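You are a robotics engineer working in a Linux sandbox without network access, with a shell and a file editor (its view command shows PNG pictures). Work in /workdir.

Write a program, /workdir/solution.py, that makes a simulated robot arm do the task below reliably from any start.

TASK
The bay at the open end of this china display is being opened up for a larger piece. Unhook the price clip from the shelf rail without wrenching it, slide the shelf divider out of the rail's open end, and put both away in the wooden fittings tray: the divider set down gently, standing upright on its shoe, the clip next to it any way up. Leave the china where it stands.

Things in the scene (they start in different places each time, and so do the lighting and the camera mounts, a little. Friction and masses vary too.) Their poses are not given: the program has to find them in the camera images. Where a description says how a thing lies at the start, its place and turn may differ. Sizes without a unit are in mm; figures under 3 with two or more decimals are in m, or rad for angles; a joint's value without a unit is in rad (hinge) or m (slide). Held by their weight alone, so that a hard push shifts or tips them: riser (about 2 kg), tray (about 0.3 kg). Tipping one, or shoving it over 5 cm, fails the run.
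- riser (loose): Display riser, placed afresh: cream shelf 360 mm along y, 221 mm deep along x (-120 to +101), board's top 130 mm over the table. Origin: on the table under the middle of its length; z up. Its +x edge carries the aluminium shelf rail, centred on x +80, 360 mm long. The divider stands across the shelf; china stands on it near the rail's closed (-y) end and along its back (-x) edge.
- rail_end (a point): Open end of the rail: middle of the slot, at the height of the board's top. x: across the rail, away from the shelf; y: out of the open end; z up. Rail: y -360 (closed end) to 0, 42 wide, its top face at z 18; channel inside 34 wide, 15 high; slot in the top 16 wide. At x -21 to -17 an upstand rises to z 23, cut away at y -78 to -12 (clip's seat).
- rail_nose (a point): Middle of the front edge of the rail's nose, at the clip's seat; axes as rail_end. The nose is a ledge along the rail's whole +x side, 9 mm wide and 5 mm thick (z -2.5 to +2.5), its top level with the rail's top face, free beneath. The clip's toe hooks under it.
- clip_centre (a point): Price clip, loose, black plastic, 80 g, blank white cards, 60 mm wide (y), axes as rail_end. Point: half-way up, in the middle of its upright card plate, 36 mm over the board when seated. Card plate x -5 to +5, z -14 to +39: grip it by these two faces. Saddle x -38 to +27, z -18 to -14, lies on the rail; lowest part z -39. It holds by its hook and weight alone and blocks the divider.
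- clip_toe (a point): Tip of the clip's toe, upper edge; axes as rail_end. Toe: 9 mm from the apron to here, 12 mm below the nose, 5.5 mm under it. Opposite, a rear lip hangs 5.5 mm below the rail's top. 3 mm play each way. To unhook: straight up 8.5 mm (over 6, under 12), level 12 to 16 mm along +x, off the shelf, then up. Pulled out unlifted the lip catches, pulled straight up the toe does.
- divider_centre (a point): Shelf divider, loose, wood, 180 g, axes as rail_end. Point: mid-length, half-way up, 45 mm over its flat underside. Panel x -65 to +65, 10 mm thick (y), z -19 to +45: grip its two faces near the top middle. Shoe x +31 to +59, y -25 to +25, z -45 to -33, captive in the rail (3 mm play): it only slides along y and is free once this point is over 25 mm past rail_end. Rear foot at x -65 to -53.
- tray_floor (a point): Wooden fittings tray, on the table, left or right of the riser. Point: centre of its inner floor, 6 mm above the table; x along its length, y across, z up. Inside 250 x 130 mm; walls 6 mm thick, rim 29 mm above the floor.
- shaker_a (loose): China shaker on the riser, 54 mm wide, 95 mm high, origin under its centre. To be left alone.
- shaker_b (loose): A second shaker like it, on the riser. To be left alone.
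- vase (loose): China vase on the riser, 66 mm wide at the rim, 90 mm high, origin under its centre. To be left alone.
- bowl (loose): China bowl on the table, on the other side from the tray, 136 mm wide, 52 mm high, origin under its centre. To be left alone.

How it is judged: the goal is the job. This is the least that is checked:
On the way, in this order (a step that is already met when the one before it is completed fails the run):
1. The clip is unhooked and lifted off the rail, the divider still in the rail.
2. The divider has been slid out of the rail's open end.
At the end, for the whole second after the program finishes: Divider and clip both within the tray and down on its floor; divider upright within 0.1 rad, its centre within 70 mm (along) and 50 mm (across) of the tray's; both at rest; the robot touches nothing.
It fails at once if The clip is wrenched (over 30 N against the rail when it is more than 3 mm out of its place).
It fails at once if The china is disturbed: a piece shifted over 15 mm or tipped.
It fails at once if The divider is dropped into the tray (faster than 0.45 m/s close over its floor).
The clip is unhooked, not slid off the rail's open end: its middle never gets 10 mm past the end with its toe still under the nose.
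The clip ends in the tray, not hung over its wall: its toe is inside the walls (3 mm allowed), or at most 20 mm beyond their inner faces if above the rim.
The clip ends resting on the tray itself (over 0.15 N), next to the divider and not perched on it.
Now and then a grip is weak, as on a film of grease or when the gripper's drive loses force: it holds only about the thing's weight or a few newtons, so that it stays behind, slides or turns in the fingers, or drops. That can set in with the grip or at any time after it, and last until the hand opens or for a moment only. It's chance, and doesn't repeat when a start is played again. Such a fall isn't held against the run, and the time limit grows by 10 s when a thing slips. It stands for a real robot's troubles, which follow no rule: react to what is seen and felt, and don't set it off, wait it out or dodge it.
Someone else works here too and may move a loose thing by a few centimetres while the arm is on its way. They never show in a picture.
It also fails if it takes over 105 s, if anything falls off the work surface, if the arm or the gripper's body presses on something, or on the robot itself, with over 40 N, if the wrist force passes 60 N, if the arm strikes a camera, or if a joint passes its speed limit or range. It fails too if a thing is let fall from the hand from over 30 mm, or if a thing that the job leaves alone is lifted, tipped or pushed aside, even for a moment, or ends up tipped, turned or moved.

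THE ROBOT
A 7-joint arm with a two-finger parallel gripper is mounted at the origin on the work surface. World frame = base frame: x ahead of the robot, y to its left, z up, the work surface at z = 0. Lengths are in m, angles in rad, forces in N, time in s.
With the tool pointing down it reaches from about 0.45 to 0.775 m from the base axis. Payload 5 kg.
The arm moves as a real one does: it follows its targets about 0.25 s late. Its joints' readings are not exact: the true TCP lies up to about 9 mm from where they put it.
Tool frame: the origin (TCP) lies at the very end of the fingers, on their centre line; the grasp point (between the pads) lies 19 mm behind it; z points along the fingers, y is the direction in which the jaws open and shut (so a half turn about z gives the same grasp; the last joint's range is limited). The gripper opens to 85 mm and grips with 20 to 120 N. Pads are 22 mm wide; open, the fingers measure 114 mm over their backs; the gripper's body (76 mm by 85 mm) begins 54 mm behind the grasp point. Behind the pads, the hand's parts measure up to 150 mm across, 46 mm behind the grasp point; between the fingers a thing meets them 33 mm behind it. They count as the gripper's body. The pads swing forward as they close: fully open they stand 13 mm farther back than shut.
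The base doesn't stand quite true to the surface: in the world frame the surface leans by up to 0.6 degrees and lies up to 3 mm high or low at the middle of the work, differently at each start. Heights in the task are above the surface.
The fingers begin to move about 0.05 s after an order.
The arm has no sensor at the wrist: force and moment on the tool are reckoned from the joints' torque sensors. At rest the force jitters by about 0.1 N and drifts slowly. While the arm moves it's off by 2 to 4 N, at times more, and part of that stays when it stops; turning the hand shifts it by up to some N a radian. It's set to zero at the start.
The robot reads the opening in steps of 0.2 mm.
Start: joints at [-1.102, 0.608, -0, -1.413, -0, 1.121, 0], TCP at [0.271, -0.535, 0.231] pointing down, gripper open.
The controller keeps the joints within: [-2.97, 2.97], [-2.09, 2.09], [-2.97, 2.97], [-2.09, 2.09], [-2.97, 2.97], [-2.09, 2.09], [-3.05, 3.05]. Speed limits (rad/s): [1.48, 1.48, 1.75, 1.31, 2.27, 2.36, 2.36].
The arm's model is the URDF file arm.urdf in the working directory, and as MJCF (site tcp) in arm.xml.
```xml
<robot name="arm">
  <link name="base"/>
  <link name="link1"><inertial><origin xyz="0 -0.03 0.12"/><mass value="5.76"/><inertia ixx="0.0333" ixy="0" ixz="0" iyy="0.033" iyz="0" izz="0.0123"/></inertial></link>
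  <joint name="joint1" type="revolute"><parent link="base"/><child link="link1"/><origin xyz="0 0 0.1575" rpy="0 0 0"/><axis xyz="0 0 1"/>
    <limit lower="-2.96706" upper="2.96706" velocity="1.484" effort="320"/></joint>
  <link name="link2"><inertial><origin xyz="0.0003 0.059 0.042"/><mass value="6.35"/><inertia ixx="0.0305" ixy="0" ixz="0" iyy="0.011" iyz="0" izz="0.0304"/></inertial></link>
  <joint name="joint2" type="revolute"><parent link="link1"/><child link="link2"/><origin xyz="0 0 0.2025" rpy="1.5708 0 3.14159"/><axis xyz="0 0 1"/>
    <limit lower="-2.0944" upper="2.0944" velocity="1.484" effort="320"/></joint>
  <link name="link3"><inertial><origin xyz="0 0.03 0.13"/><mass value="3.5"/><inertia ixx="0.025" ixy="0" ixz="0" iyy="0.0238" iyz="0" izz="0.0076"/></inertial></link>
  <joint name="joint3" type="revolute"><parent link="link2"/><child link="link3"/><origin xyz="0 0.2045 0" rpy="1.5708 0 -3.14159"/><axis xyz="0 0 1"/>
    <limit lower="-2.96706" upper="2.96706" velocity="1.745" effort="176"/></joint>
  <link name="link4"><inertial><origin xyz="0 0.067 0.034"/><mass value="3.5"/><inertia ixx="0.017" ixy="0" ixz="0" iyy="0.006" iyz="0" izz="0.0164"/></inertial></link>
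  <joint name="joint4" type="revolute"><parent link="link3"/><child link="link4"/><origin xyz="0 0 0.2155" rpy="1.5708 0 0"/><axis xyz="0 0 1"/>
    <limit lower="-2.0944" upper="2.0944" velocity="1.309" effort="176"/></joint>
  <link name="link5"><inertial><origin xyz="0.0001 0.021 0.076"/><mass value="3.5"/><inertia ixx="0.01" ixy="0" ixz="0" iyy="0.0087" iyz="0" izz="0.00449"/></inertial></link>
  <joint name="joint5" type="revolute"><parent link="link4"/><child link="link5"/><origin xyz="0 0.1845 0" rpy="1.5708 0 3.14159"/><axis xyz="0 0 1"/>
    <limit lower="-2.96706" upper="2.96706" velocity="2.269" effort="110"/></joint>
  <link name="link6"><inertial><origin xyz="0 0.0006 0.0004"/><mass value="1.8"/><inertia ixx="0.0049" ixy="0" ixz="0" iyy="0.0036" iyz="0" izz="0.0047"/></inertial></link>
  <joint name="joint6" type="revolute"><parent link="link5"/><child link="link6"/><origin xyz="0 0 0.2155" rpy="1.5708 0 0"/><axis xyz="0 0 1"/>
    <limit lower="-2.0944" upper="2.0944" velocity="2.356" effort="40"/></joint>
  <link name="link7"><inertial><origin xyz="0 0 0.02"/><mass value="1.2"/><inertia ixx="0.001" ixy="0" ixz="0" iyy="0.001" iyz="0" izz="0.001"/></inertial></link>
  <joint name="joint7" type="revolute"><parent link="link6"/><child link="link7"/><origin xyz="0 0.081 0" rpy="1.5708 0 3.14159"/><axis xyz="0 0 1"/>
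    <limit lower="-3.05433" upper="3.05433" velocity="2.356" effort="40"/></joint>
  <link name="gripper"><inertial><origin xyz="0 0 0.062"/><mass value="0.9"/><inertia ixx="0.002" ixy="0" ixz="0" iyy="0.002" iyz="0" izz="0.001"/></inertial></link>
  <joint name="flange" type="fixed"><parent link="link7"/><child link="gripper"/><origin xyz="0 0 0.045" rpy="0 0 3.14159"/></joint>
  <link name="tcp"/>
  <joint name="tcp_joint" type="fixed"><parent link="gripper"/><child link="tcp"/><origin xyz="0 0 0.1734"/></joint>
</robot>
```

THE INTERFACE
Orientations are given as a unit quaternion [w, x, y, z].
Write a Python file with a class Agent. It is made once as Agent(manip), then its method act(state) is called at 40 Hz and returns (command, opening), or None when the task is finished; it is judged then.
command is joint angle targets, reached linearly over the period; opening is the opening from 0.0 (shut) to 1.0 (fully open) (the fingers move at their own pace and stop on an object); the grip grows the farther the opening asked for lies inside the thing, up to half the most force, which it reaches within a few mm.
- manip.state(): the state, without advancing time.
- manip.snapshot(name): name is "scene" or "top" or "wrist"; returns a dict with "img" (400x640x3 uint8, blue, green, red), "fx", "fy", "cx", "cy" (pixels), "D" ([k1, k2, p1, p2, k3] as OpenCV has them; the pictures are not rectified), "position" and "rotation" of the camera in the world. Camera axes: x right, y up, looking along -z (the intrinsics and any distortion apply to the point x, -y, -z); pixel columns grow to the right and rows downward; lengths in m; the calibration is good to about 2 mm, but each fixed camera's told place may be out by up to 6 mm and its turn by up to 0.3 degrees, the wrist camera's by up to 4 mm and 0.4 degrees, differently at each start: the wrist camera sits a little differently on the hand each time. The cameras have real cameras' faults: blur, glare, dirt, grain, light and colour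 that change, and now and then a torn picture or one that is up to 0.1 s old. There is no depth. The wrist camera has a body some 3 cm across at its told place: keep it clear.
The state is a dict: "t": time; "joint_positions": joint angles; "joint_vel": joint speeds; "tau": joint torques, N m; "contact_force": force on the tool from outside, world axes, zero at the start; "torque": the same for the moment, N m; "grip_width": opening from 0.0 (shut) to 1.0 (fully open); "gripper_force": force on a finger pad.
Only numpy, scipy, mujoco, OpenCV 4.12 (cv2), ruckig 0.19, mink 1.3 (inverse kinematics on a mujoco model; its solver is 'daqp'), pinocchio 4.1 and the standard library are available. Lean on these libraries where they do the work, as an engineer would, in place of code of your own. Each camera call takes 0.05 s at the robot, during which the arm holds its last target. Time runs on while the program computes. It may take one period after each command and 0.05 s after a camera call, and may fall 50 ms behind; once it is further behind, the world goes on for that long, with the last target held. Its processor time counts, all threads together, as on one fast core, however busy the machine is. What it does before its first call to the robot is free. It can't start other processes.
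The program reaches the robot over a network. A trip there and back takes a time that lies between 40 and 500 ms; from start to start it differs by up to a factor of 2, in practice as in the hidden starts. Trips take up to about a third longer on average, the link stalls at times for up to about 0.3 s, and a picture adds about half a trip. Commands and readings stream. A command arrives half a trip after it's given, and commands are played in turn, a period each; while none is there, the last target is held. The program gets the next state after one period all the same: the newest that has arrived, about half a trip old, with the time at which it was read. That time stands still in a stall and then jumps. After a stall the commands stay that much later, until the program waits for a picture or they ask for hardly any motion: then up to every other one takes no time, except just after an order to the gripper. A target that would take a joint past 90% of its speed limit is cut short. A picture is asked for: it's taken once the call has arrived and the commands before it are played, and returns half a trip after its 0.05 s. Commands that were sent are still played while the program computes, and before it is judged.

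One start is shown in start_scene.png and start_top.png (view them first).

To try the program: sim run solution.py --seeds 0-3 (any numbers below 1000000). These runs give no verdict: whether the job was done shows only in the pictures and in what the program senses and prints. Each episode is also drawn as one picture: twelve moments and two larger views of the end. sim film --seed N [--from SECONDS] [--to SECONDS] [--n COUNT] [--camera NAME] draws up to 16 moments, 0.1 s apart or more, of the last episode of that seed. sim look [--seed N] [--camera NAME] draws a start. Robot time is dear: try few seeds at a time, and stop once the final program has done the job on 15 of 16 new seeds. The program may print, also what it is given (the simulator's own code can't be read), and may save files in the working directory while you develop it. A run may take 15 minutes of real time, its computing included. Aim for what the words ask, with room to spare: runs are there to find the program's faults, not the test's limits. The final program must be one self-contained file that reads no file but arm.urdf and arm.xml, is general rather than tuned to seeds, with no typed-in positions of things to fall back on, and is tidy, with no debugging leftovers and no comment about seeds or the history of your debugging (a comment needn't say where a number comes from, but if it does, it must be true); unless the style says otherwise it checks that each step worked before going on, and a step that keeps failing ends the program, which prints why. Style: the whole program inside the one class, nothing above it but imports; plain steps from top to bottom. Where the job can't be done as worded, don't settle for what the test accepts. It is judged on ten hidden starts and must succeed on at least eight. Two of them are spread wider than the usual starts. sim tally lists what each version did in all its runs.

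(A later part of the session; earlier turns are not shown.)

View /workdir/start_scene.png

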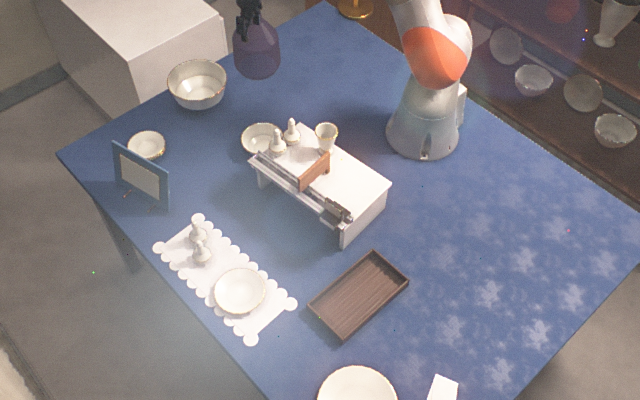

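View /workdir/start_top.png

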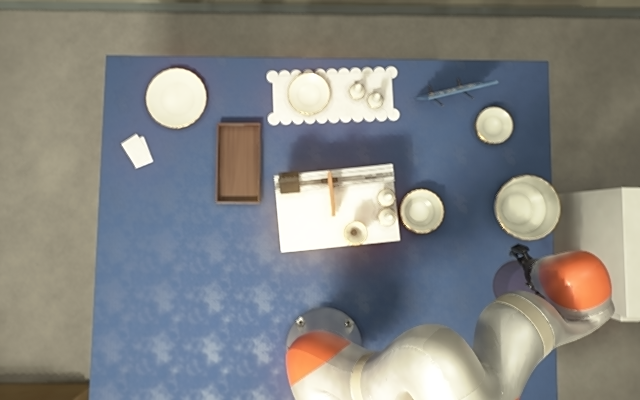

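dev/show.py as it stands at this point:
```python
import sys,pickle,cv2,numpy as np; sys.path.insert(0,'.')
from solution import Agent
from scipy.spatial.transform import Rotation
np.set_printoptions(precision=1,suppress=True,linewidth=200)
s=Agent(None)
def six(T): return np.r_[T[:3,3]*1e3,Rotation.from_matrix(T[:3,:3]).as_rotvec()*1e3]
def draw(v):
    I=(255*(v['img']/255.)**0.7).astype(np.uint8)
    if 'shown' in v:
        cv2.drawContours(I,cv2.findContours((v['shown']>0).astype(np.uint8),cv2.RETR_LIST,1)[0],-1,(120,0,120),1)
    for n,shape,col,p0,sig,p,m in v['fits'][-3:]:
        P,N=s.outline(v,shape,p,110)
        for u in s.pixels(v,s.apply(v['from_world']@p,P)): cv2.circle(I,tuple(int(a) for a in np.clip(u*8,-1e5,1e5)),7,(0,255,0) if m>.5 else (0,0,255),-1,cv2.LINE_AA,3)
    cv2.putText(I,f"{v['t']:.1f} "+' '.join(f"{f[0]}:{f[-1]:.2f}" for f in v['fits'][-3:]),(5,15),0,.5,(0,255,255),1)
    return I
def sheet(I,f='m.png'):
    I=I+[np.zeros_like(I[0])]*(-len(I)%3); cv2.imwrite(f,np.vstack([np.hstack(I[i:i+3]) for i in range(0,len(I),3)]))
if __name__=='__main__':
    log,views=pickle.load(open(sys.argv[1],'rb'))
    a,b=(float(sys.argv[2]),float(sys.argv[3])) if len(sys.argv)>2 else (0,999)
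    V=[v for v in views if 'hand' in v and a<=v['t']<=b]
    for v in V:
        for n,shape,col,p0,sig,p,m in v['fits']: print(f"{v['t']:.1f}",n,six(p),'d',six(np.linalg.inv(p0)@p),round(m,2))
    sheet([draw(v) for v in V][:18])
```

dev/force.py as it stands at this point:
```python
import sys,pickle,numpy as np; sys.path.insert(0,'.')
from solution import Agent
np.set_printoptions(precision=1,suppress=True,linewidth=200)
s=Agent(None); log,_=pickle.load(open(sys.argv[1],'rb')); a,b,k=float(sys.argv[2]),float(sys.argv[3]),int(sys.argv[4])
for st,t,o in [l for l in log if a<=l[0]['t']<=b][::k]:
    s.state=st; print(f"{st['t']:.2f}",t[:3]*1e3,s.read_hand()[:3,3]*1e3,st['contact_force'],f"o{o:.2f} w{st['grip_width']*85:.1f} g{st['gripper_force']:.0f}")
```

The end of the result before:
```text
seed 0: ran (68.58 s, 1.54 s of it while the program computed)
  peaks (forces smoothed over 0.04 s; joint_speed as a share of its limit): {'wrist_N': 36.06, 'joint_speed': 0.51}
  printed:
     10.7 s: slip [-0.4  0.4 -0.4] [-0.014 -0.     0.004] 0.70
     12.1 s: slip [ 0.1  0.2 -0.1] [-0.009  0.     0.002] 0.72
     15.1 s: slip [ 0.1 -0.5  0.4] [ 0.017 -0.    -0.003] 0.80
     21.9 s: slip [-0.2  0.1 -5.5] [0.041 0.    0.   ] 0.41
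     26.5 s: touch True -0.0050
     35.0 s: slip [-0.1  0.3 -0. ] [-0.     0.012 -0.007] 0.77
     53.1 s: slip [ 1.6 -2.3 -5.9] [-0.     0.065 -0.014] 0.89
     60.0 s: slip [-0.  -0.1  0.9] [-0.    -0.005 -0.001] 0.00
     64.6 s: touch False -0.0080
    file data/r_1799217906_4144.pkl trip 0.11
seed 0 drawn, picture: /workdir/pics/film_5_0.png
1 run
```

```bash
cd /workdir; f=data/r_1799217906_4144.pkl; python dev/show.py $f; python dev/force.py $f 8.5 15 5; echo; python dev/force.py $f 22.5 28 4; echo; python dev/force.py $f 33.5 53 4; echo;  python dev/force.py $f 61 66 8
```

View /workdir/m.png

View /workdir/pics/film_5_0.png

```text
4.6 OPEN_PADS [  649.     48.4   301.4  2062.9 -2369.3     0.1] d [ 2.1 -0.9 -3.4 -0.  -0.  -1.8] 0.47
5.5 RISER [ 654.4  102.6  129.4    0.     0.  -151. ] d [-3.4  0.1 -0.6  0.   0.  19. ] 0.97
7.1 RISER [ 654.4  101.8  129.5    0.     0.  -154.7] d [-6.1  5.   0.   0.   0.  26.3] 0.96
8.7 CLIP [ 656.5   57.3  164.7    0.     0.  -152.6] d [-1.5  1.4 -0.7  0.   0.   2.1] 0.67
10.9 CLIP [ 656.3   57.8  164.5  -14.1    0.9 -148.6] d [ -0.4   0.4  -0.4 -14.1  -0.    4.1] 0.7
12.3 CLIP [ 656.3   58.   173.2  -23.1    1.8 -146.1] d [ 0.1  0.2 -0.1 -9.   0.   2.4] 0.72
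15.3 CLIP [ 670.2   55.3  203.6   -6.2    0.6 -148.8] d [ 0.1 -0.5  0.4 16.9 -0.  -2.6] 0.8
18.8 TRAY [ 454.6 -361.6    1.8    0.     0.   107.7] d [ 2.4  2.5 -4.2  0.   0.  -1.5] 0.99
20.6 TRAY [ 454.  -361.6    1.4    0.     0.   106.5] d [-0.6  0.1 -0.4  0.   0.  -1.2] 1.0
22.1 CLIP [ 386.  -368.6   72.2   35.2    2.1  112.6] d [-0.2  0.1 -5.5 41.4  0.   0.3] 0.41
31.8 RISER [ 654.4  104.5  128.8    0.     0.  -154.3] d [-0.3 -3.3 -0.7  0.   0.   0.4] 0.84
31.8 PANEL [ 583.9  -43.4  173.2    0.     0.  -168. ] d [ -2.    0.1  -0.6   0.    0.  -13.7] 0.95
33.9 PANEL [ 584.1  -44.9  167.5    0.     0.  -155.7] d [ 0.4 -1.5 -5.7  0.   0.  12.4] 0.81
35.3 PANEL [ 584.   -44.6  167.5    0.9   11.5 -163.1] d [-0.1  0.3 -0.  -0.  11.7 -7.4] 0.77
53.3 PANEL [ 616.3  153.7  163.     6.1   76.8 -176.8] d [  1.6  -2.3  -5.9  -0.   65.2 -13.9] 0.89
57.0 TRAY [ 453.8 -360.6    2.5    0.     0.   107.3] d [-0.1  1.   1.2  0.   0.  40.8] 1.0
58.8 TRAY [ 453.5 -361.5   -0.4    0.     0.   110.9] d [-0.3 -0.8 -2.9  0.   0.   3.6] 1.0
60.2 ? [ 493.5 -360.6   58.    -4.2   72.3  101.2] d [-0.  -0.1  0.9 -0.  -4.5 -0.7] 0.0
8.51 [657.8  55.7 163.5] [657.8  55.7 163.9] [ 2.  -1.3  1.6] o1.00 w85.0 g0
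8.85 [656.7  57.  163.5] [657.8  55.7 163.5] [ 2.  -1.4  1.7] o1.00 w85.0 g0
8.97 [656.5  57.3 163.5] [657.8  55.7 163.5] [ 2.1 -1.8  1.7] o1.00 w85.0 g0
9.09 [656.5  57.3 163.5] [657.4  56.2 163.5] [ 1.6 -1.7  1.6] o1.00 w85.0 g0
9.22 [656.5  57.3 163.5] [656.9  56.8 163.5] [ 1.8 -2.2  1.4] o1.00 w85.0 g0
9.34 [656.5  57.3 163.5] [656.7  57.1 163.5] [ 2.3 -1.9  1.5] o0.00 w85.0 g0
9.45 [656.5  57.3 163.5] [656.6  57.2 163.5] [ 2.2 -2.   1.2] o0.00 w80.5 g0
9.60 [656.5  57.3 163.5] [656.5  57.3 163.5] [ 2.2 -2.2  1.3] o0.00 w60.1 g0
9.72 [656.5  57.3 163.5] [656.5  57.3 163.5] [ 2.1 -2.2  1.1] o0.00 w41.2 g0
9.85 [656.5  57.3 163.5] [656.5  57.3 163.5] [ 2.4 -2.2  1.4] o0.00 w21.5 g0
9.97 [656.5  57.3 163.5] [656.5  57.4 163.6] [ 1.6 -2.5  3.4] o0.00 w9.4 g60
10.10 [656.5  57.3 163.5] [656.6  57.3 163.6] [ 1.8 -2.6  3.8] o0.00 w9.4 g60
10.22 [656.5  57.3 163.5] [656.6  57.4 163.6] [ 1.8 -2.6  3.7] o0.00 w9.4 g60
10.35 [656.5  57.3 163.5] [656.6  57.3 163.6] [ 1.9 -2.5  3.7] o0.00 w9.4 g60
10.47 [656.5  57.3 163.5] [656.6  57.4 163.6] [ 1.9 -2.7  3.8] o0.00 w9.4 g60
10.60 [656.5  57.3 163.5] [656.6  57.4 163.6] [ 2.2 -2.4  4. ] o0.00 w9.4 g60
10.94 [656.5  57.3 164.2] [656.6  57.4 163.6] [ 2.  -2.5  3.8] o0.00 w9.4 g60
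11.07 [656.5  57.3 166.1] [656.6  57.3 163.6] [ 1.9 -2.3  3.7] o0.00 w9.4 g60
11.19 [656.5  57.3 168. ] [656.5  57.3 163.7] [ 1.9 -2.3 -0.2] o0.00 w9.4 g59
11.32 [656.5  57.3 169.8] [656.5  57.3 164.7] [ 1.4 -2.5 -1.1] o0.00 w9.4 g59
11.43 [656.5  57.3 171.7] [656.5  57.3 166.2] [ 1.5 -1.6 -1.7] o0.00 w9.4 g59
11.57 [656.5  57.3 172.5] [656.5  57.3 168.1] [ 1.6 -1.4 -2.4] o0.00 w9.4 g59
11.69 [656.5  57.3 172.5] [656.5  57.3 169.9] [ 1.5 -1.5 -2.1] o0.00 w9.4 g59
11.82 [656.5  57.3 172.5] [656.5  57.3 171.3] [ 2.3 -1.5 -2.7] o0.00 w9.4 g59
11.94 [656.5  57.3 172.5] [656.5  57.3 172. ] [ 2.6 -1.1 -2.7] o0.00 w9.4 g59
12.07 [656.5  57.3 172.5] [656.5  57.3 172.3] [ 2.9 -1.8 -2.9] o0.00 w9.4 g59
12.41 [656.9  57.3 172.5] [656.5  57.3 172.4] [ 2.4 -1.4 -3. ] o0.00 w9.4 g59
12.53 [658.3  57.  172.5] [656.5  57.3 172.4] [ 2.6 -1.5 -3. ] o0.00 w9.4 g59
12.66 [659.8  56.8 172.5] [656.6  57.3 172.4] [ 2.8 -1.3 -2.6] o0.00 w9.4 g59
12.78 [661.3  56.6 172.5] [657.3  57.2 172.4] [ 2.4 -0.9 -2.7] o0.00 w9.4 g59
12.91 [662.8  56.4 172.5] [658.5  57.  172.4] [ 2.2 -1.4 -2.1] o0.00 w9.4 g59
13.03 [664.3  56.1 172.5] [659.9  56.8 172.4] [ 2.3 -1.5 -1.8] o0.00 w9.4 g59
13.16 [665.8  55.9 172.5] [661.4  56.6 172.4] [ 2.2 -1.4 -1.5] o0.00 w9.4 g59
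13.28 [667.2  55.7 172.5] [662.8  56.4 172.4] [ 1.6 -2.2 -1.6] o0.00 w9.4 g59
13.41 [668.7  55.4 172.5] [664.3  56.1 172.4] [ 0.5 -1.7 -1.4] o0.00 w9.4 g59
13.53 [670.2  55.2 172.5] [665.8  55.8 172.4] [ 0.3 -0.9 -1.3] o0.00 w9.4 g59
13.65 [670.3  55.2 172.6] [667.2  55.6 172.4] [ 0.4 -1.7 -1.7] o0.00 w9.4 g59
13.78 [670.3  55.2 176.2] [668.7  55.4 172.4] [ 1.2 -1.3 -1.6] o0.00 w9.4 g59
13.91 [670.3  55.2 181.2] [669.6  55.3 172.5] [ 0.8 -1.1 -1.2] o0.00 w9.4 g59
14.03 [670.3  55.2 186.2] [670.   55.2 173.7] [ 1.  -0.9 -2.3] o0.00 w9.4 g59
14.16 [670.3  55.2 191.2] [670.2  55.2 177.3] [ 1.5 -0.9 -2.5] o0.00 w9.4 g59
14.28 [670.3  55.2 196.2] [670.3  55.2 181.4] [ 1.3 -1.  -2.5] o0.00 w9.4 g59
14.41 [670.3  55.2 201.1] [670.3  55.2 186.5] [ 2.  -1.7 -2.5] o0.00 w9.4 g59
14.53 [670.3  55.2 202.5] [670.3  55.2 191.4] [ 2.  -2.  -2.1] o0.00 w9.4 g59
14.66 [670.3  55.2 202.5] [670.4  55.2 196.3] [ 2.  -1.8 -3.5] o0.00 w9.4 g59
14.78 [670.3  55.2 202.5] [670.4  55.2 199.7] [ 2.3 -1.3 -3.5] o0.00 w9.4 g59
14.90 [670.3  55.2 202.5] [670.3  55.2 201.4] [ 2.3 -1.8 -3.2] o0.00 w9.4 g59

22.51 [ 386.4 -368.8   54. ] [ 386.4 -368.8   73.5] [ 1.8  1.3 -0.4] o0.00 w9.4 g59
22.61 [ 386.4 -368.8   53.7] [ 386.4 -368.8   68.6] [ 1.1  0.  -0.6] o0.00 w9.4 g59
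22.71 [ 386.4 -368.8   53.7] [ 386.4 -368.8   62.7] [ 2.2 -0.4 -2.1] o0.00 w9.4 g59
22.80 [ 386.4 -368.8   53.7] [ 386.3 -368.7   58.5] [ 2.2  0.8 -1.6] o0.00 w9.4 g59
22.91 [ 386.4 -368.8   53.7] [ 386.3 -368.7   55.7] [ 1.6  1.  -0.8] o0.00 w9.4 g59
23.01 [ 386.4 -368.8   53.7] [ 386.4 -368.8   54.6] [ 1.5  0.2 -0.1] o0.00 w9.4 g59
23.11 [ 386.4 -368.8   53.2] [ 386.3 -368.8   54.1] [ 1.7 -0.5 -0.2] o0.00 w9.4 g59
23.21 [ 386.4 -368.8   52.7] [ 386.3 -368.8   53.9] [ 1.6 -0.1 -0.4] o0.00 w9.4 g59
23.31 [ 386.4 -368.8   52.2] [ 386.3 -368.8   53.7] [ 1.5  0.1 -0.3] o0.00 w9.4 g59
23.41 [ 386.4 -368.8   51.7] [ 386.4 -368.7   53.4] [ 1.4 -0.1 -0.3] o0.00 w9.4 g59
23.51 [ 386.4 -368.8   51.2] [ 386.4 -368.8   53. ] [ 1.5 -0.  -0.1] o0.00 w9.4 g59
23.61 [ 386.4 -368.8   50.7] [ 386.4 -368.8   52.5] [ 1.5 -0.5 -0.5] o0.00 w9.4 g59
23.71 [ 386.4 -368.8   50.2] [ 386.4 -368.8   52. ] [ 1.2 -0.8 -0.4] o0.00 w9.4 g59
23.80 [ 386.4 -368.8   49.7] [ 386.4 -368.8   51.6] [ 1.3 -0.8 -0.3] o0.00 w9.4 g59
23.91 [ 386.4 -368.8   49.2] [ 386.4 -368.8   51. ] [ 1.5 -0.7 -0.5] o0.00 w9.4 g59
24.01 [ 386.4 -368.8   48.7] [ 386.4 -368.7   50.5] [ 1.  -0.8 -0.7] o0.00 w9.4 g59
24.11 [ 386.4 -368.8   48.2] [ 386.4 -368.8   50. ] [ 1.6 -0.7 -1. ] o0.00 w9.4 g59
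24.21 [ 386.4 -368.8   47.7] [ 386.4 -368.8   49.6] [ 1.8 -0.8 -1.1] o0.00 w9.4 g59
24.31 [ 386.4 -368.8   47.2] [ 386.4 -368.7   49. ] [ 1.8 -1.2 -1. ] o0.00 w9.4 g59
24.41 [ 386.4 -368.8   46.7] [ 386.4 -368.8   48.5] [ 1.9 -1.1 -0.5] o0.00 w9.4 g59
24.51 [ 386.4 -368.8   46.2] [ 386.4 -368.8   48. ] [ 1.6 -1.2 -0.5] o0.00 w9.4 g59
24.61 [ 386.4 -368.8   45.7] [ 386.4 -368.8   47.5] [ 1.8 -0.5 -0.3] o0.00 w9.4 g59
24.70 [ 386.4 -368.8   45.2] [ 386.3 -368.8   47.1] [ 1.1 -0.5 -0.6] o0.00 w9.4 g59
24.81 [ 386.4 -368.8   44.7] [ 386.4 -368.8   46.5] [ 0.8 -0.3 -0.3] o0.00 w9.4 g59
24.90 [ 386.4 -368.8   44.2] [ 386.4 -368.8   46.1] [ 0.8 -0.5 -0.3] o0.00 w9.4 g59
25.01 [ 386.4 -368.8   43.7] [ 386.4 -368.8   45.5] [ 0.8 -0.5 -0.3] o0.00 w9.4 g59
25.11 [ 386.4 -368.8   43.2] [ 386.4 -368.8   45. ] [ 1.1 -0.5 -0.9] o0.00 w9.4 g59
25.21 [ 386.4 -368.8   42.7] [ 386.3 -368.8   44.5] [ 0.9 -0.2 -0.7] o0.00 w9.4 g59
25.31 [ 386.4 -368.8   42.2] [ 386.4 -368.8   44. ] [ 1.  -0.4 -0.5] o0.00 w9.4 g59
25.41 [ 386.4 -368.8   41.7] [ 386.4 -368.8   43.5] [ 1.3 -0.3 -0.7] o0.00 w9.4 g59
25.50 [ 386.4 -368.8   41.2] [ 386.4 -368.8   43.1] [ 1.  -0.3 -0.4] o0.00 w9.4 g59
25.61 [ 386.4 -368.8   40.7] [ 386.4 -368.8   42.5] [ 1.3 -0.6 -0.4] o0.00 w9.4 g59
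25.71 [ 386.4 -368.8   40.2] [ 386.3 -368.8   42. ] [ 0.8 -0.6  0. ] o0.00 w9.4 g59
25.81 [ 386.4 -368.8   39.7] [ 386.3 -368.8   41.5] [ 1.  -0.6  0.4] o0.00 w9.4 g59
25.91 [ 386.4 -368.8   39.2] [ 386.4 -368.7   41. ] [ 0.9 -0.5  0.3] o0.00 w9.4 g59
26.01 [ 386.4 -368.8   40.7] [ 386.4 -368.9   40.7] [-1.3 -0.7 13.7] o0.00 w9.4 g61
26.11 [ 386.4 -368.8   40.7] [ 386.4 -369.    40.5] [-4.9  2.3 32.7] o0.00 w9.4 g64
26.21 [ 386.4 -368.8   40.7] [ 386.5 -369.    40.5] [-4.9  2.5 32.1] o0.00 w9.4 g64
26.31 [ 386.4 -368.8   40.7] [ 386.5 -369.    40.6] [-1.4  0.3 16.2] o0.00 w9.4 g62
26.41 [ 386.4 -368.8   40.7] [ 386.5 -368.9   40.7] [ 0.2 -0.3  8.6] o0.00 w9.4 g60
26.50 [ 386.4 -368.8   40.7] [ 386.5 -368.9   40.8] [ 0.9 -0.5  5.8] o0.15 w9.4 g60
26.61 [ 386.4 -368.8   40.7] [ 386.5 -368.9   40.8] [ 1.5 -0.9  3.9] o0.30 w9.4 g60
26.71 [ 386.4 -368.8   40.7] [ 386.4 -368.8   40.8] [ 0.3 -1.   0.9] o0.46 w13.7 g0
26.81 [ 386.4 -368.8   40.7] [ 386.4 -368.8   40.7] [ 0.8 -1.4  0.8] o0.61 w26.8 g0
26.90 [ 386.4 -368.8   40.7] [ 386.3 -368.8   40.7] [ 0.7 -1.5  1. ] o0.77 w38.7 g0
26.92 [ 386.4 -368.8   40.7] [ 386.3 -368.8   40.7] [ 0.7 -1.3  1. ] o0.92 w41.0 g0
26.92 [ 386.4 -368.8   40.7] [ 386.3 -368.8   40.7] [ 0.7 -1.3  1. ] o1.00 w41.0 g0
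27.21 [ 386.4 -368.8   40.7] [ 386.4 -368.8   40.7] [ 0.7 -1.2  1. ] o1.00 w58.8 g0
27.31 [ 386.4 -368.8   40.9] [ 386.4 -368.8   40.7] [ 0.8 -1.3  1.2] o1.00 w66.2 g0
27.41 [ 386.4 -368.8   44.1] [ 386.4 -368.8   40.7] [ 0.8 -1.4  1.3] o1.00 w79.2 g0
27.51 [ 386.4 -368.8   55.8] [ 386.4 -368.8   40.7] [ 1.1 -0.9  1.2] o1.00 w85.0 g0
27.61 [ 386.4 -368.8   77.4] [ 386.4 -368.8   40.7] [ 0.8 -1.2  1.1] o1.00 w85.0 g0
27.71 [ 386.4 -368.8  106.5] [ 386.4 -368.8   40.7] [ 0.7 -1.1  1.2] o1.00 w85.0 g0
27.81 [ 386.4 -368.8  137.4] [ 386.3 -368.8   41.2] [ 0.7 -1.3  0.5] o1.00 w85.0 g0
27.91 [ 386.4 -368.8  164.1] [ 386.3 -368.8   44.1] [ 0.7 -0.6 -1.6] o1.00 w85.0 g0

33.52 [587.9 -44.  179.2] [587.9 -44.1 180.3] [-4.8 -0.2  0.4] o0.50 w42.5 g0
33.62 [587.9 -44.  179.2] [587.9 -44.1 179.6] [-5.1  0.   0.3] o0.00 w42.5 g0
33.95 [587.9 -44.  179.2] [587.9 -44.  179.2] [-5.  -0.4  0.6] o0.00 w42.5 g0
34.05 [587.9 -44.  179.2] [587.9 -44.  179.2] [-5.  -0.4  0.5] o0.00 w37.8 g0
34.15 [587.9 -44.  179.2] [587.9 -44.  179.2] [-4.6 -0.3  0.5] o0.00 w23.0 g0
34.25 [587.9 -44.  179.2] [587.8 -44.  179.2] [-4.9 -0.3  6.2] o0.00 w9.4 g60
34.35 [587.9 -44.  179.2] [587.9 -44.  179.2] [-4.7 -0.4  2.3] o0.00 w9.4 g59
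34.45 [587.9 -44.  179.2] [587.9 -44.  179.2] [-5.  -0.6  2.1] o0.00 w9.4 g59
34.55 [587.9 -44.  179.2] [587.9 -44.  179.3] [-4.8 -0.5  2.1] o0.00 w9.4 g59
34.64 [587.9 -44.  179.2] [587.9 -44.  179.2] [-4.8 -0.6  2. ] o0.00 w9.4 g59
34.75 [587.9 -44.  179.2] [587.9 -44.  179.2] [-4.7 -0.4  2.1] o0.00 w9.4 g59
34.85 [587.9 -44.  179.2] [587.9 -44.  179.2] [-4.7 -0.4  2. ] o0.00 w9.4 g59
34.95 [587.9 -44.  179.2] [587.9 -44.  179.2] [-4.8 -0.5  2.1] o0.00 w9.4 g59
35.04 [587.9 -44.  179.2] [587.9 -44.  179.2] [-4.8 -0.3  2.3] o0.00 w9.4 g59
35.36 [587.9 -44.  180.3] [587.9 -44.  179.2] [-4.8 -0.5  2.1] o0.00 w9.4 g59
35.47 [587.9 -44.  180.7] [587.9 -44.  179.2] [-5.  -0.6  2.1] o0.00 w9.4 g59
35.57 [587.9 -44.  180.7] [587.8 -44.  179.3] [-4.9 -0.6 -1.3] o0.00 w9.4 g59
35.67 [587.9 -44.  180.7] [587.8 -44.  179.8] [-4.6 -0.6 -1.5] o0.00 w9.4 g59
35.77 [587.9 -44.  180.7] [587.8 -44.  180.2] [-5.  -0.8 -1.7] o0.00 w9.4 g59
35.87 [587.9 -44.  180.7] [587.8 -44.  180.4] [-5.2 -0.6 -1.8] o0.00 w9.4 g59
35.97 [588.1 -44.1 180.7] [587.8 -44.  180.5] [-5.2 -0.8 -1.7] o0.00 w9.4 g59
36.07 [588.4 -44.1 180.7] [587.8 -44.  180.6] [-5.  -0.6 -1.7] o0.00 w9.4 g59
36.17 [588.7 -44.2 180.7] [587.8 -44.  180.6] [-5.  -0.8 -1.4] o0.00 w9.4 g59
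36.27 [589.  -44.2 180.7] [588.  -44.  180.6] [-5.3 -0.7 -1.6] o0.00 w9.4 g59
36.37 [589.3 -44.2 180.7] [588.2 -44.1 180.6] [-5.3 -0.6 -1.8] o0.00 w9.4 g59
36.46 [589.6 -44.3 180.7] [588.4 -44.1 180.6] [-5.6 -0.6 -1.7] o0.00 w9.4 g59
36.57 [589.9 -44.3 180.7] [588.7 -44.2 180.6] [-5.8 -0.5 -1.8] o0.00 w9.4 g59
36.67 [590.2 -44.4 180.7] [589.  -44.2 180.6] [-6.2 -0.4 -2. ] o0.00 w9.4 g59
36.77 [590.5 -44.4 180.7] [589.3 -44.3 180.6] [-6.3 -0.7 -2. ] o0.00 w9.4 g59
36.86 [590.7 -44.5 180.7] [589.6 -44.3 180.6] [-6.1 -0.5 -1.6] o0.00 w9.4 g59
36.96 [591.  -44.5 180.7] [589.9 -44.3 180.6] [-5.9 -0.2 -1.5] o0.00 w9.4 g59
37.07 [591.3 -44.6 180.7] [590.2 -44.4 180.6] [-5.9 -0.4 -2. ] o0.00 w9.4 g59
37.17 [591.6 -44.6 180.7] [590.5 -44.4 180.6] [-6.1 -0.5 -1.7] o0.00 w9.4 g59
37.27 [591.9 -44.7 180.7] [590.7 -44.5 180.6] [-6.7 -0.8 -1.5] o0.00 w9.4 g59
37.36 [592.2 -44.7 180.7] [591.  -44.5 180.6] [-6.7 -0.9 -1.7] o0.00 w9.4 g59
37.47 [592.5 -44.8 180.7] [591.3 -44.6 180.6] [-6.5 -0.7 -1.3] o0.00 w9.4 g59
37.57 [592.8 -44.8 180.7] [591.6 -44.6 180.6] [-6.7 -1.3 -1.7] o0.00 w9.4 g59
37.67 [593.1 -44.8 180.7] [591.9 -44.7 180.6] [-6.9 -1.3 -1.4] o0.00 w9.4 g59
37.76 [593.4 -44.9 180.7] [592.1 -44.7 180.6] [-8.7 -1.5  0.9] o0.00 w9.4 g59
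37.87 [592.4 -44.8 180.6] [592.4 -44.8 180.6] [-10.   -1.4   2.2] o0.00 w9.4 g59
37.96 [591.1 -44.5 180.7] [592.6 -44.8 180.7] [-10.2  -1.4   2.5] o0.00 w9.4 g59
38.07 [589.1 -44.2 180.7] [592.9 -44.8 180.7] [-10.5  -1.1   2.5] o0.00 w9.4 g59
38.17 [587.9 -44.  180.7] [592.6 -44.8 180.6] [-5.9 -1.6 -0.6] o0.00 w9.4 g59
38.26 [587.9 -44.  180.7] [591.8 -44.6 180.6] [-4.6 -1.9 -1.1] o0.00 w9.4 g59
38.37 [587.9 -44.  180.7] [590.2 -44.4 180.6] [-3.5 -1.9 -0.6] o0.00 w9.4 g59
38.47 [587.9 -44.  180.7] [589.  -44.2 180.7] [-3.4 -1.9 -1. ] o0.00 w9.4 g59
38.56 [587.9 -44.  180.7] [588.4 -44.1 180.6] [-3.2 -1.9 -1.2] o0.00 w9.4 g59
38.67 [587.7 -44.  180.7] [588.1 -44.1 180.6] [-3.5 -1.6 -1.3] o0.00 w9.4 g59
38.77 [587.4 -44.  180.7] [587.9 -44.  180.6] [-3.2 -1.7 -1.2] o0.00 w9.4 g59
38.87 [587.1 -43.9 180.7] [587.9 -44.  180.7] [-3.2 -1.6 -1.2] o0.00 w9.4 g59
38.97 [586.8 -43.9 180.7] [587.7 -44.  180.7] [-3.1 -1.4 -1.4] o0.00 w9.4 g59
39.07 [586.5 -43.8 180.7] [587.5 -44.  180.7] [-2.9 -1.3 -1.5] o0.00 w9.4 g59
39.17 [586.2 -43.8 180.7] [587.3 -43.9 180.6] [-2.8 -0.8 -2.2] o0.00 w9.4 g59
39.27 [585.9 -43.7 180.7] [587.  -43.9 180.6] [-2.9 -1.  -2.3] o0.00 w9.4 g59
39.37 [585.6 -43.7 180.7] [586.7 -43.9 180.6] [-2.7 -0.9 -2.3] o0.00 w9.4 g59
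39.47 [585.3 -43.6 180.7] [586.4 -43.8 180.6] [-2.6 -1.1 -2.2] o0.00 w9.4 g59
39.57 [585.  -43.6 180.7] [586.1 -43.8 180.6] [-2.6 -0.7 -2.4] o0.00 w9.4 g59
39.67 [584.7 -43.5 180.7] [585.8 -43.7 180.6] [-2.8 -1.  -1.9] o0.00 w9.4 g59
39.76 [584.4 -43.5 180.7] [585.6 -43.7 180.6] [-2.7 -0.8 -1.6] o0.00 w9.4 g59
39.86 [584.1 -43.4 180.7] [585.3 -43.6 180.6] [-2.6 -0.4 -1.7] o0.00 w9.4 g59
39.97 [583.8 -43.4 180.7] [585.  -43.6 180.6] [-2.4 -0.5 -2. ] o0.00 w9.4 g59
40.07 [583.5 -43.4 180.7] [584.7 -43.5 180.6] [-2.5 -0.6 -2.4] o0.00 w9.4 g59
40.17 [583.2 -43.3 180.7] [584.5 -43.5 180.7] [-0.7 -0.5 -1. ] o0.00 w9.4 g59
40.27 [583.  -43.3 180.7] [584.3 -43.5 180.7] [-0.1 -1.1 -0.2] o0.00 w9.4 g59
40.36 [582.7 -43.2 180.7] [584.1 -43.4 180.8] [ 0.8 -0.9  0.3] o0.00 w9.4 g59
40.47 [582.4 -43.2 180.7] [583.9 -43.4 180.8] [ 1.2 -0.5  0.7] o0.00 w9.4 g59
40.56 [582.1 -43.1 180.7] [583.6 -43.3 180.9] [ 1.5 -0.7  0.9] o0.00 w9.4 g59
40.66 [581.8 -43.1 180.7] [583.3 -43.3 180.9] [ 1.8 -0.4  1.2] o0.00 w9.4 g59
40.77 [581.5 -43.  180.7] [583.  -43.3 180.9] [ 1.1 -0.3  0.9] o0.00 w9.4 g59
40.87 [581.2 -43.  180.7] [582.7 -43.2 180.8] [1.  0.4 0.8] o0.00 w9.4 g59
40.96 [580.9 -43.  180.7] [582.4 -43.2 180.8] [ 1.1 -0.1  1.1] o0.00 w9.4 g59
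41.07 [581.3 -43.  180.7] [582.1 -43.1 180.8] [ 1.1 -0.   1. ] o0.00 w9.4 g59
41.17 [583.3 -43.3 180.7] [581.8 -43.  180.8] [1.1 0.1 0.5] o0.00 w9.4 g59
41.27 [585.2 -43.6 180.7] [581.6 -43.  180.8] [1.  0.2 0.5] o0.00 w9.4 g59
41.37 [587.2 -43.9 180.7] [581.8 -43.1 180.8] [-2.7  0.3  0.1] o0.00 w9.4 g59
41.47 [587.9 -44.  180.7] [582.6 -43.2 180.6] [-4.3  0.6 -1.4] o0.00 w9.4 g59
41.57 [587.9 -44.  180.7] [584.1 -43.4 180.6] [-5.5  1.2 -1.6] o0.00 w9.4 g59
41.67 [587.9 -44.  180.7] [585.7 -43.7 180.6] [-5.8  1.2 -2.2] o0.00 w9.4 g59
41.77 [587.9 -44.  180.7] [586.8 -43.9 180.6] [-6.5  1.2 -2. ] o0.00 w9.4 g59
41.86 [587.9 -44.  180.7] [587.3 -43.9 180.6] [-6.7  0.7 -2.1] o0.00 w9.4 g59
41.96 [587.9 -44.  180.9] [587.5 -44.  180.6] [-6.6  0.8 -2.1] o0.00 w9.4 g59
42.07 [587.9 -44.  181.2] [587.6 -44.  180.6] [-6.6  1.1 -2.5] o0.00 w9.4 g59
42.17 [587.9 -44.  181.5] [587.7 -44.  180.6] [-6.5  0.7 -2.7] o0.00 w9.4 g59
42.27 [587.9 -44.  181.8] [587.7 -44.  180.8] [-6.4  0.8 -2.8] o0.00 w9.4 g59
42.37 [587.9 -44.  182.1] [587.7 -44.  181. ] [-6.5  0.5 -2.8] o0.00 w9.4 g59
42.47 [587.9 -44.  182.4] [587.7 -44.  181.2] [-6.3  0.5 -2.8] o0.00 w9.4 g59
42.57 [587.9 -44.  182.7] [587.7 -44.  181.5] [-6.5  0.2 -2.9] o0.00 w9.4 g59
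42.66 [587.9 -44.  183. ] [587.8 -44.  181.8] [-5.9  0.6 -3.1] o0.00 w9.4 g59
42.77 [587.9 -44.  183.3] [587.8 -44.  182.1] [-5.2  0.4 -3.7] o0.00 w9.4 g59
42.87 [587.9 -44.  183.6] [587.8 -44.  182.4] [-5.   0.4 -3.6] o0.00 w9.4 g59
42.97 [587.9 -44.  183.9] [587.8 -44.  182.7] [-5.1  0.3 -4.2] o0.00 w9.4 g59
43.07 [587.9 -44.  184.2] [587.7 -44.  183. ] [-5.3  0.2 -4.6] o0.00 w9.4 g58
43.17 [587.9 -44.  184.5] [587.8 -44.  183.3] [-4.8 -0.  -4.6] o0.00 w9.4 g58
43.26 [587.9 -44.  184.8] [587.8 -44.  183.5] [-5.   0.3 -4.7] o0.00 w9.4 g58
43.37 [587.9 -44.  185.1] [587.7 -44.  183.9] [-5.   0.5 -5. ] o0.00 w9.4 g58
43.47 [587.9 -44.  185.4] [587.8 -44.  184.2] [-4.8  0.5 -5.2] o0.00 w9.4 g58
43.57 [587.9 -44.  185.7] [587.8 -44.  184.5] [-5.1  0.2 -5. ] o0.00 w9.4 g58
43.67 [587.9 -44.  186. ] [587.8 -44.  184.8] [-5.2  0.4 -5.1] o0.00 w9.4 g58
43.77 [587.9 -44.  186.3] [587.7 -44.  185.1] [-5.4  0.4 -5.1] o0.00 w9.4 g58
43.87 [587.9 -44.  186.6] [587.8 -44.  185.4] [-5.3  0.2 -5.3] o0.00 w9.4 g58
43.88 [587.9 -44.  186.9] [587.8 -44.  185.4] [-5.1  0.3 -5.5] o0.00 w9.4 g58
44.07 [587.9 -44.  187.2] [587.7 -44.  185.9] [-4.9 -0.2 -5.6] o0.00 w9.4 g58
44.17 [587.9 -44.  187.5] [587.8 -44.  186.1] [-4.1 -0.2 -7.1] o0.00 w9.4 g58
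44.27 [587.8 -44.  185.8] [587.8 -44.  186.3] [-4.  -0.4 -7.6] o0.00 w9.4 g58
44.36 [587.8 -44.  183.9] [587.8 -44.  186.5] [-4.2 -0.7 -7.9] o0.00 w9.4 g58
44.46 [587.8 -44.  181.9] [587.8 -44.  186.8] [-4.2 -0.5 -8. ] o0.00 w9.4 g58
44.57 [587.9 -44.  180.7] [587.8 -44.  186.8] [-4.8 -0.2 -4.9] o0.00 w9.4 g59
44.67 [587.9 -44.  180.7] [587.8 -44.  186.2] [-5.1 -0.1 -3. ] o0.00 w9.4 g59
44.77 [587.9 -44.  180.7] [587.8 -44.  184.9] [-6.2 -0.1 -1.1] o0.00 w9.4 g59
44.87 [587.9 -44.  180.7] [587.8 -44.  183.2] [-5.9 -0.9 -0.7] o0.00 w9.4 g59
44.97 [587.9 -44.  180.7] [587.8 -44.  181.9] [-5.5 -0.7 -0.9] o0.00 w9.4 g59
45.06 [587.9 -44.  180.5] [587.9 -44.1 181.5] [-6.5 -1.4  5.8] o0.00 w9.4 g60
45.17 [587.9 -44.  180.2] [588.  -44.1 181.2] [-5.9 -1.7  5.2] o0.00 w9.4 g60
45.27 [587.9 -44.  179.9] [588. -44. 181.] [-5.8 -1.6  5.4] o0.00 w9.4 g60
45.36 [587.9 -44.  179.6] [588.  -44.1 180.9] [-5.8 -1.7  5.6] o0.00 w9.4 g60
45.47 [587.9 -44.  179.3] [588.  -44.1 180.6] [-5.7 -2.   5.4] o0.00 w9.4 g60
45.57 [587.9 -44.  179. ] [588.  -44.1 180.4] [-5.8 -2.1  5.8] o0.00 w9.4 g60
45.67 [587.9 -44.  178.7] [588.  -44.1 180.1] [-5.9 -1.8  5.6] o0.00 w9.4 g60
45.76 [587.9 -44.  178.4] [588.  -44.1 179.8] [-5.7 -1.8  5.8] o0.00 w9.4 g60
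45.87 [587.9 -44.  178.1] [588.  -44.1 179.5] [-5.5 -1.6  5.8] o0.00 w9.4 g60
45.97 [587.9 -44.  177.8] [588.  -44.1 179.2] [-5.5 -1.6  5.8] o0.00 w9.4 g60
46.07 [587.9 -44.  177.5] [588.  -44.1 178.9] [-5.6 -1.4  5.6] o0.00 w9.4 g60
46.17 [587.9 -44.  177.2] [588.1 -44.1 178.6] [-5.6 -1.7  6.1] o0.00 w9.4 g60
46.27 [587.9 -44.  176.9] [588.  -44.1 178.3] [-5.6 -1.8  6.1] o0.00 w9.4 g60
46.36 [587.9 -44.  176.6] [588.  -44.1 178. ] [-5.7 -1.6  6. ] o0.00 w9.4 g60
46.47 [587.9 -44.  176.3] [588.1 -44.1 177.7] [-5.5 -1.9  5.7] o0.00 w9.4 g60
46.57 [587.9 -44.  176. ] [588.  -44.1 177.4] [-5.8 -1.8  6.2] o0.00 w9.4 g60
46.66 [587.9 -44.  175.7] [588.  -44.1 177.1] [-5.6 -2.   6.2] o0.00 w9.4 g60
46.77 [587.9 -44.  175.4] [588.  -44.1 176.8] [-5.6 -2.2  5.9] o0.00 w9.4 g60
46.87 [587.9 -44.  175.1] [588.  -44.1 176.5] [-5.3 -1.9  6.1] o0.00 w9.4 g60
46.97 [587.9 -44.  174.8] [588.  -44.1 176.2] [-5.5 -1.9  6.1] o0.00 w9.4 g60
47.07 [587.9 -44.  174.5] [588.  -44.1 175.9] [-5.6 -1.7  5.8] o0.00 w9.4 g60
47.16 [587.9 -44.  174.2] [588.  -44.1 175.6] [-5.3 -1.6  6.4] o0.00 w9.4 g60
47.26 [587.9 -44.  173.9] [588.  -44.1 175.3] [-5.6 -1.4  6.5] o0.00 w9.4 g60
47.37 [587.9 -44.  173.7] [588.  -44.1 175. ] [-5.7 -1.7  6.5] o0.00 w9.4 g60
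47.47 [587.9 -44.  174.1] [588.  -44.1 174.7] [-5.8 -1.6  6.4] o0.00 w9.4 g60
47.56 [587.9 -44.  176. ] [588.  -44.1 174.4] [-5.5 -1.5  6.2] o0.00 w9.4 g60
47.67 [587.9 -44.  178. ] [588.  -44.1 174.2] [-5.4 -1.9  6.1] o0.00 w9.4 g60
47.77 [587.9 -44.  180. ] [587.9 -44.1 174.3] [-5.5 -1.  -2.1] o0.00 w9.4 g59
47.86 [587.9 -44.  180.7] [587.8 -44.  175.1] [-4.9 -0.9 -2.2] o0.00 w9.4 g59
47.97 [587.9 -44.  180.7] [587.8 -44.  176.8] [-4.7 -0.8 -3.2] o0.00 w9.4 g59
48.07 [587.9 -44.  180.7] [587.8 -44.  178.4] [-3.8 -1.3 -5.3] o0.00 w9.4 g59
48.16 [587.9 -44.  180.7] [587.8 -44.  179.4] [-4.9 -1.6 -5.4] o0.00 w9.4 g59
48.27 [587.9 -44.  180.7] [587.8 -44.  180.1] [-5.1 -1.3 -5.3] o0.00 w9.4 g59
48.37 [588.  -43.  180.7] [587.8 -44.  180.3] [-5.  -1.4 -5.6] o0.00 w9.4 g59
48.47 [588.7 -38.7 180.7] [587.8 -44.  180.4] [-4.7 -1.5 -5.7] o0.00 w9.4 g59
48.56 [589.5 -33.7 180.7] [587.8 -43.9 180.5] [-4.7 -1.9 -5.7] o0.00 w9.4 g59
48.67 [590.2 -28.8 180.7] [587.9 -43.1 180.5] [-5.3 -1.8 -4.7] o0.00 w9.4 g59
48.77 [591.  -23.8 180.7] [588.3 -40.5 180.5] [-4.6 -2.  -4.1] o0.00 w9.4 g59
48.87 [591.8 -18.9 180.7] [588.9 -36.7 180.6] [-4.8 -1.6 -2.9] o0.00 w9.4 g59
48.97 [592.5 -14.  180.7] [589.6 -32.3 180.6] [-5.3 -1.3 -3.4] o0.00 w9.4 g59
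49.06 [593.3  -9.  180.7] [590.3 -28.  180.6] [-5.6 -1.6 -2.6] o0.00 w9.4 g59
49.16 [594.1  -4.1 180.7] [591.1 -23.1 180.6] [-6.8 -1.7 -2. ] o0.00 w9.4 g59
49.27 [594.8   0.9 180.7] [591.9 -17.8 180.6] [-6.2 -1.6 -2.2] o0.00 w9.4 g59
49.37 [595.6   5.8 180.7] [592.7 -12.9 180.6] [-5.3 -1.8 -2. ] o0.00 w9.4 g59
49.47 [596.4  10.8 180.7] [593.4  -7.9 180.6] [-5.2 -1.9 -2.7] o0.00 w9.4 g59
49.57 [597.1  15.7 180.7] [594.2  -3.  180.6] [-5.4 -2.5 -3.1] o0.00 w9.4 g59
49.67 [597.9  20.6 180.7] [595.    1.9 180.6] [-5.  -2.3 -4. ] o0.00 w9.4 g59
49.77 [598.7  25.6 180.7] [595.7   6.9 180.6] [-5.7 -2.8 -2. ] o0.00 w9.4 g59
49.87 [599.4  30.5 180.7] [596.5  11.8 180.6] [-4.7 -3.3 -2.4] o0.00 w9.4 g59
49.97 [600.2  35.5 180.7] [597.3  16.7 180.6] [-5.2 -3.5 -1.8] o0.00 w9.4 g59
50.06 [601.   40.4 180.7] [598.   21.3 180.6] [-5.  -2.1 -2.3] o0.00 w9.4 g59
50.17 [601.7  45.3 180.7] [598.8  26.6 180.6] [-4.6 -2.3 -3.1] o0.00 w9.4 g59
50.26 [602.5  50.3 180.7] [599.5  31.2 180.6] [-5.1 -2.  -2.2] o0.00 w9.4 g59
50.36 [603.3  55.2 180.7] [600.3  36.1 180.6] [-4.3 -2.4 -2.2] o0.00 w9.4 g59
50.47 [604.1  60.2 180.7] [601.1  41.4 180.6] [-5.3 -2.4 -2.6] o0.00 w9.4 g59
50.57 [604.8  65.1 180.7] [601.9  46.4 180.6] [-5.1 -1.7 -3.6] o0.00 w9.4 g59
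50.67 [605.6  70.  180.7] [602.7  51.3 180.6] [-5.3 -1.8 -2.4] o0.00 w9.4 g59
50.73 [606.4  75.  180.7] [603.2  54.6 180.6] [-5.5 -2.7 -3. ] o0.00 w9.4 g59
50.73 [607.1  79.9 180.7] [603.2  54.6 180.6] [-5.5 -2.7 -3. ] o0.00 w9.4 g59
50.97 [607.9  84.9 180.7] [604.8  65.5 180.6] [-5.6 -2.4 -2.8] o0.00 w9.4 g59
51.07 [608.7  89.8 180.7] [605.3  68.2 180.6] [-6.2 -3.  -2.6] o0.00 w9.4 g59
51.17 [609.4  94.7 180.7] [605.8  71.5 180.6] [-6.7 -3.4 -3.2] o0.00 w9.4 g59
51.27 [610.2  99.7 180.7] [606.4  75.6 180.6] [-6.3 -1.9 -2.8] o0.00 w9.4 g59
51.37 [611.  104.6 180.7] [607.1  80.1 180.6] [-5.3 -1.8 -3.5] o0.00 w9.4 g59
51.47 [611.7 109.6 180.7] [607.9  84.8 180.6] [-5.7 -1.1 -2.9] o0.00 w9.4 g59
51.57 [612.5 114.5 180.7] [608.6  89.7 180.6] [-4.9 -1.1 -2.5] o0.00 w9.4 g59
51.67 [613.3 119.4 180.7] [609.4  94.6 180.6] [-4.7 -2.  -3. ] o0.00 w9.4 g59
51.77 [614.  124.4 180.7] [610.2  99.5 180.6] [-4.8 -3.  -2.5] o0.00 w9.4 g59
51.87 [614.8 129.3 180.7] [610.9 104.4 180.6] [-4.8 -2.5 -3.3] o0.00 w9.4 g59
51.97 [615.6 134.3 180.7] [611.7 109.4 180.6] [-6.  -2.9 -3.7] o0.00 w9.4 g59
52.07 [616.3 139.2 180.7] [612.5 114.3 180.6] [-5.6 -3.1 -4.2] o0.00 w9.4 g59
52.16 [617.1 144.1 180.7] [613.2 118.8 180.6] [-6.3 -3.8 -4.5] o0.00 w9.4 g59
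52.27 [617.9 149.1 180.7] [614.  124.2 180.6] [-5.4 -3.4 -5.3] o0.00 w9.4 g59
52.37 [618.6 154.  180.7] [614.8 129.1 180.6] [-5.8 -3.6 -5.3] o0.00 w9.4 g59
52.46 [619.1 156.9 180.7] [615.5 133.6 180.6] [-6.2 -3.7 -3.9] o0.00 w9.4 g59
52.57 [619.1 157.  180.7] [616.3 139.  180.6] [-5.3 -3.1 -3.3] o0.00 w9.4 g59
52.67 [619.1 157.  180.7] [617.1 144.  180.6] [-4.5 -3.2 -4.5] o0.00 w9.4 g59
52.77 [619.1 157.  180.7] [617.8 148.8 180.6] [-4.8 -2.6 -3.9] o0.00 w9.4 g59
52.87 [619.1 157.  180.7] [618.4 152.8 180.6] [-4.6 -2.3 -3.3] o0.00 w9.4 g59
52.96 [619.1 157.  180.7] [618.7 154.9 180.6] [-4.6 -2.5 -2.8] o0.00 w9.4 g59

61.02 [ 495.3 -356.8   72.5] [ 495.2 -356.8   73.4] [-5.1 -3.  -1.7] o0.00 w9.4 g59
61.21 [ 495.3 -356.8   71.5] [ 495.2 -356.8   73.1] [-5.  -3.  -1.6] o0.00 w9.4 g59
61.41 [ 495.3 -356.8   70.5] [ 495.2 -356.8   72.3] [-5.3 -2.6 -1.4] o0.00 w9.4 g59
61.62 [ 495.3 -356.8   69.5] [ 495.2 -356.8   71.3] [-5.8 -2.1 -1.9] o0.00 w9.4 g59
61.82 [ 495.3 -356.8   68.5] [ 495.2 -356.7   70.3] [-5.8 -2.1 -2.1] o0.00 w9.4 g59
62.02 [ 495.3 -356.8   67.5] [ 495.2 -356.8   69.4] [-5.1 -1.7 -2.1] o0.00 w9.4 g59
62.22 [ 495.3 -356.8   66.5] [ 495.2 -356.8   68.5] [-5.7 -1.7 -2.2] o0.00 w9.4 g59
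62.42 [ 495.3 -356.8   65.5] [ 495.2 -356.8   67.6] [-6.3 -1.8 -1.7] o0.00 w9.4 g59
62.62 [ 495.3 -356.8   64.5] [ 495.2 -356.8   66.6] [-6.5 -2.  -1.5] o0.00 w9.4 g59
62.82 [ 495.3 -356.8   63.5] [ 495.2 -356.8   65.6] [-6.5 -2.1 -2.1] o0.00 w9.4 g59
63.02 [ 495.3 -356.8   62.5] [ 495.2 -356.8   64.6] [-6.7 -1.9 -1.7] o0.00 w9.4 g59
63.22 [ 495.3 -356.8   61.5] [ 495.2 -356.8   63.6] [-6.4 -2.2 -1.2] o0.00 w9.4 g59
63.42 [ 495.3 -356.8   60.5] [ 495.2 -356.8   62.6] [-6.5 -1.8 -0.9] o0.00 w9.4 g59
63.62 [ 495.3 -356.8   59.5] [ 495.2 -356.8   61.5] [-6.4 -2.7 -1.2] o0.00 w9.4 g59
63.81 [ 495.3 -356.8   58.5] [ 495.2 -356.8   60.6] [-6.5 -2.7 -1.7] o0.00 w9.4 g59
64.02 [ 495.3 -356.8   57.5] [ 495.2 -356.8   59.6] [-6.2 -2.4 -1.5] o0.00 w9.4 g59
64.21 [ 495.3 -356.8   57.5] [ 495.2 -356.8   58.6] [-6.8 -2.8 -1. ] o0.00 w9.4 g59
64.41 [ 495.3 -356.8   57.5] [ 495.2 -356.8   57.8] [-6.7 -3.3 -0.1] o0.00 w9.4 g59
64.62 [ 495.3 -356.8   57.5] [ 495.2 -356.8   57.5] [-6.8 -3.  -0.4] o0.13 w9.4 g59
64.82 [ 495.3 -356.8   57.5] [ 495.2 -356.8   57.4] [-6.8 -3.2  1.8] o0.26 w11.2 g0
65.02 [ 495.3 -356.8   57.5] [ 495.3 -356.8   57.5] [-7.  -3.   1.6] o0.40 w22.6 g0
65.22 [ 495.3 -356.8   57.5] [ 495.3 -356.8   57.5] [-6.9 -3.   1.5] o0.50 w34.2 g0
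65.42 [ 495.3 -356.8   57.6] [ 495.3 -356.8   57.5] [-6.8 -3.   1.6] o0.50 w42.5 g0
65.57 [ 495.3 -356.8   72.5] [ 495.3 -356.8   57.5] [-7.  -3.   1.7] o0.50 w42.5 g0
65.82 [ 495.3 -356.8  123.3] [ 495.3 -356.8   59.1] [-7.3 -4.   0.8] o0.50 w42.5 g0
```

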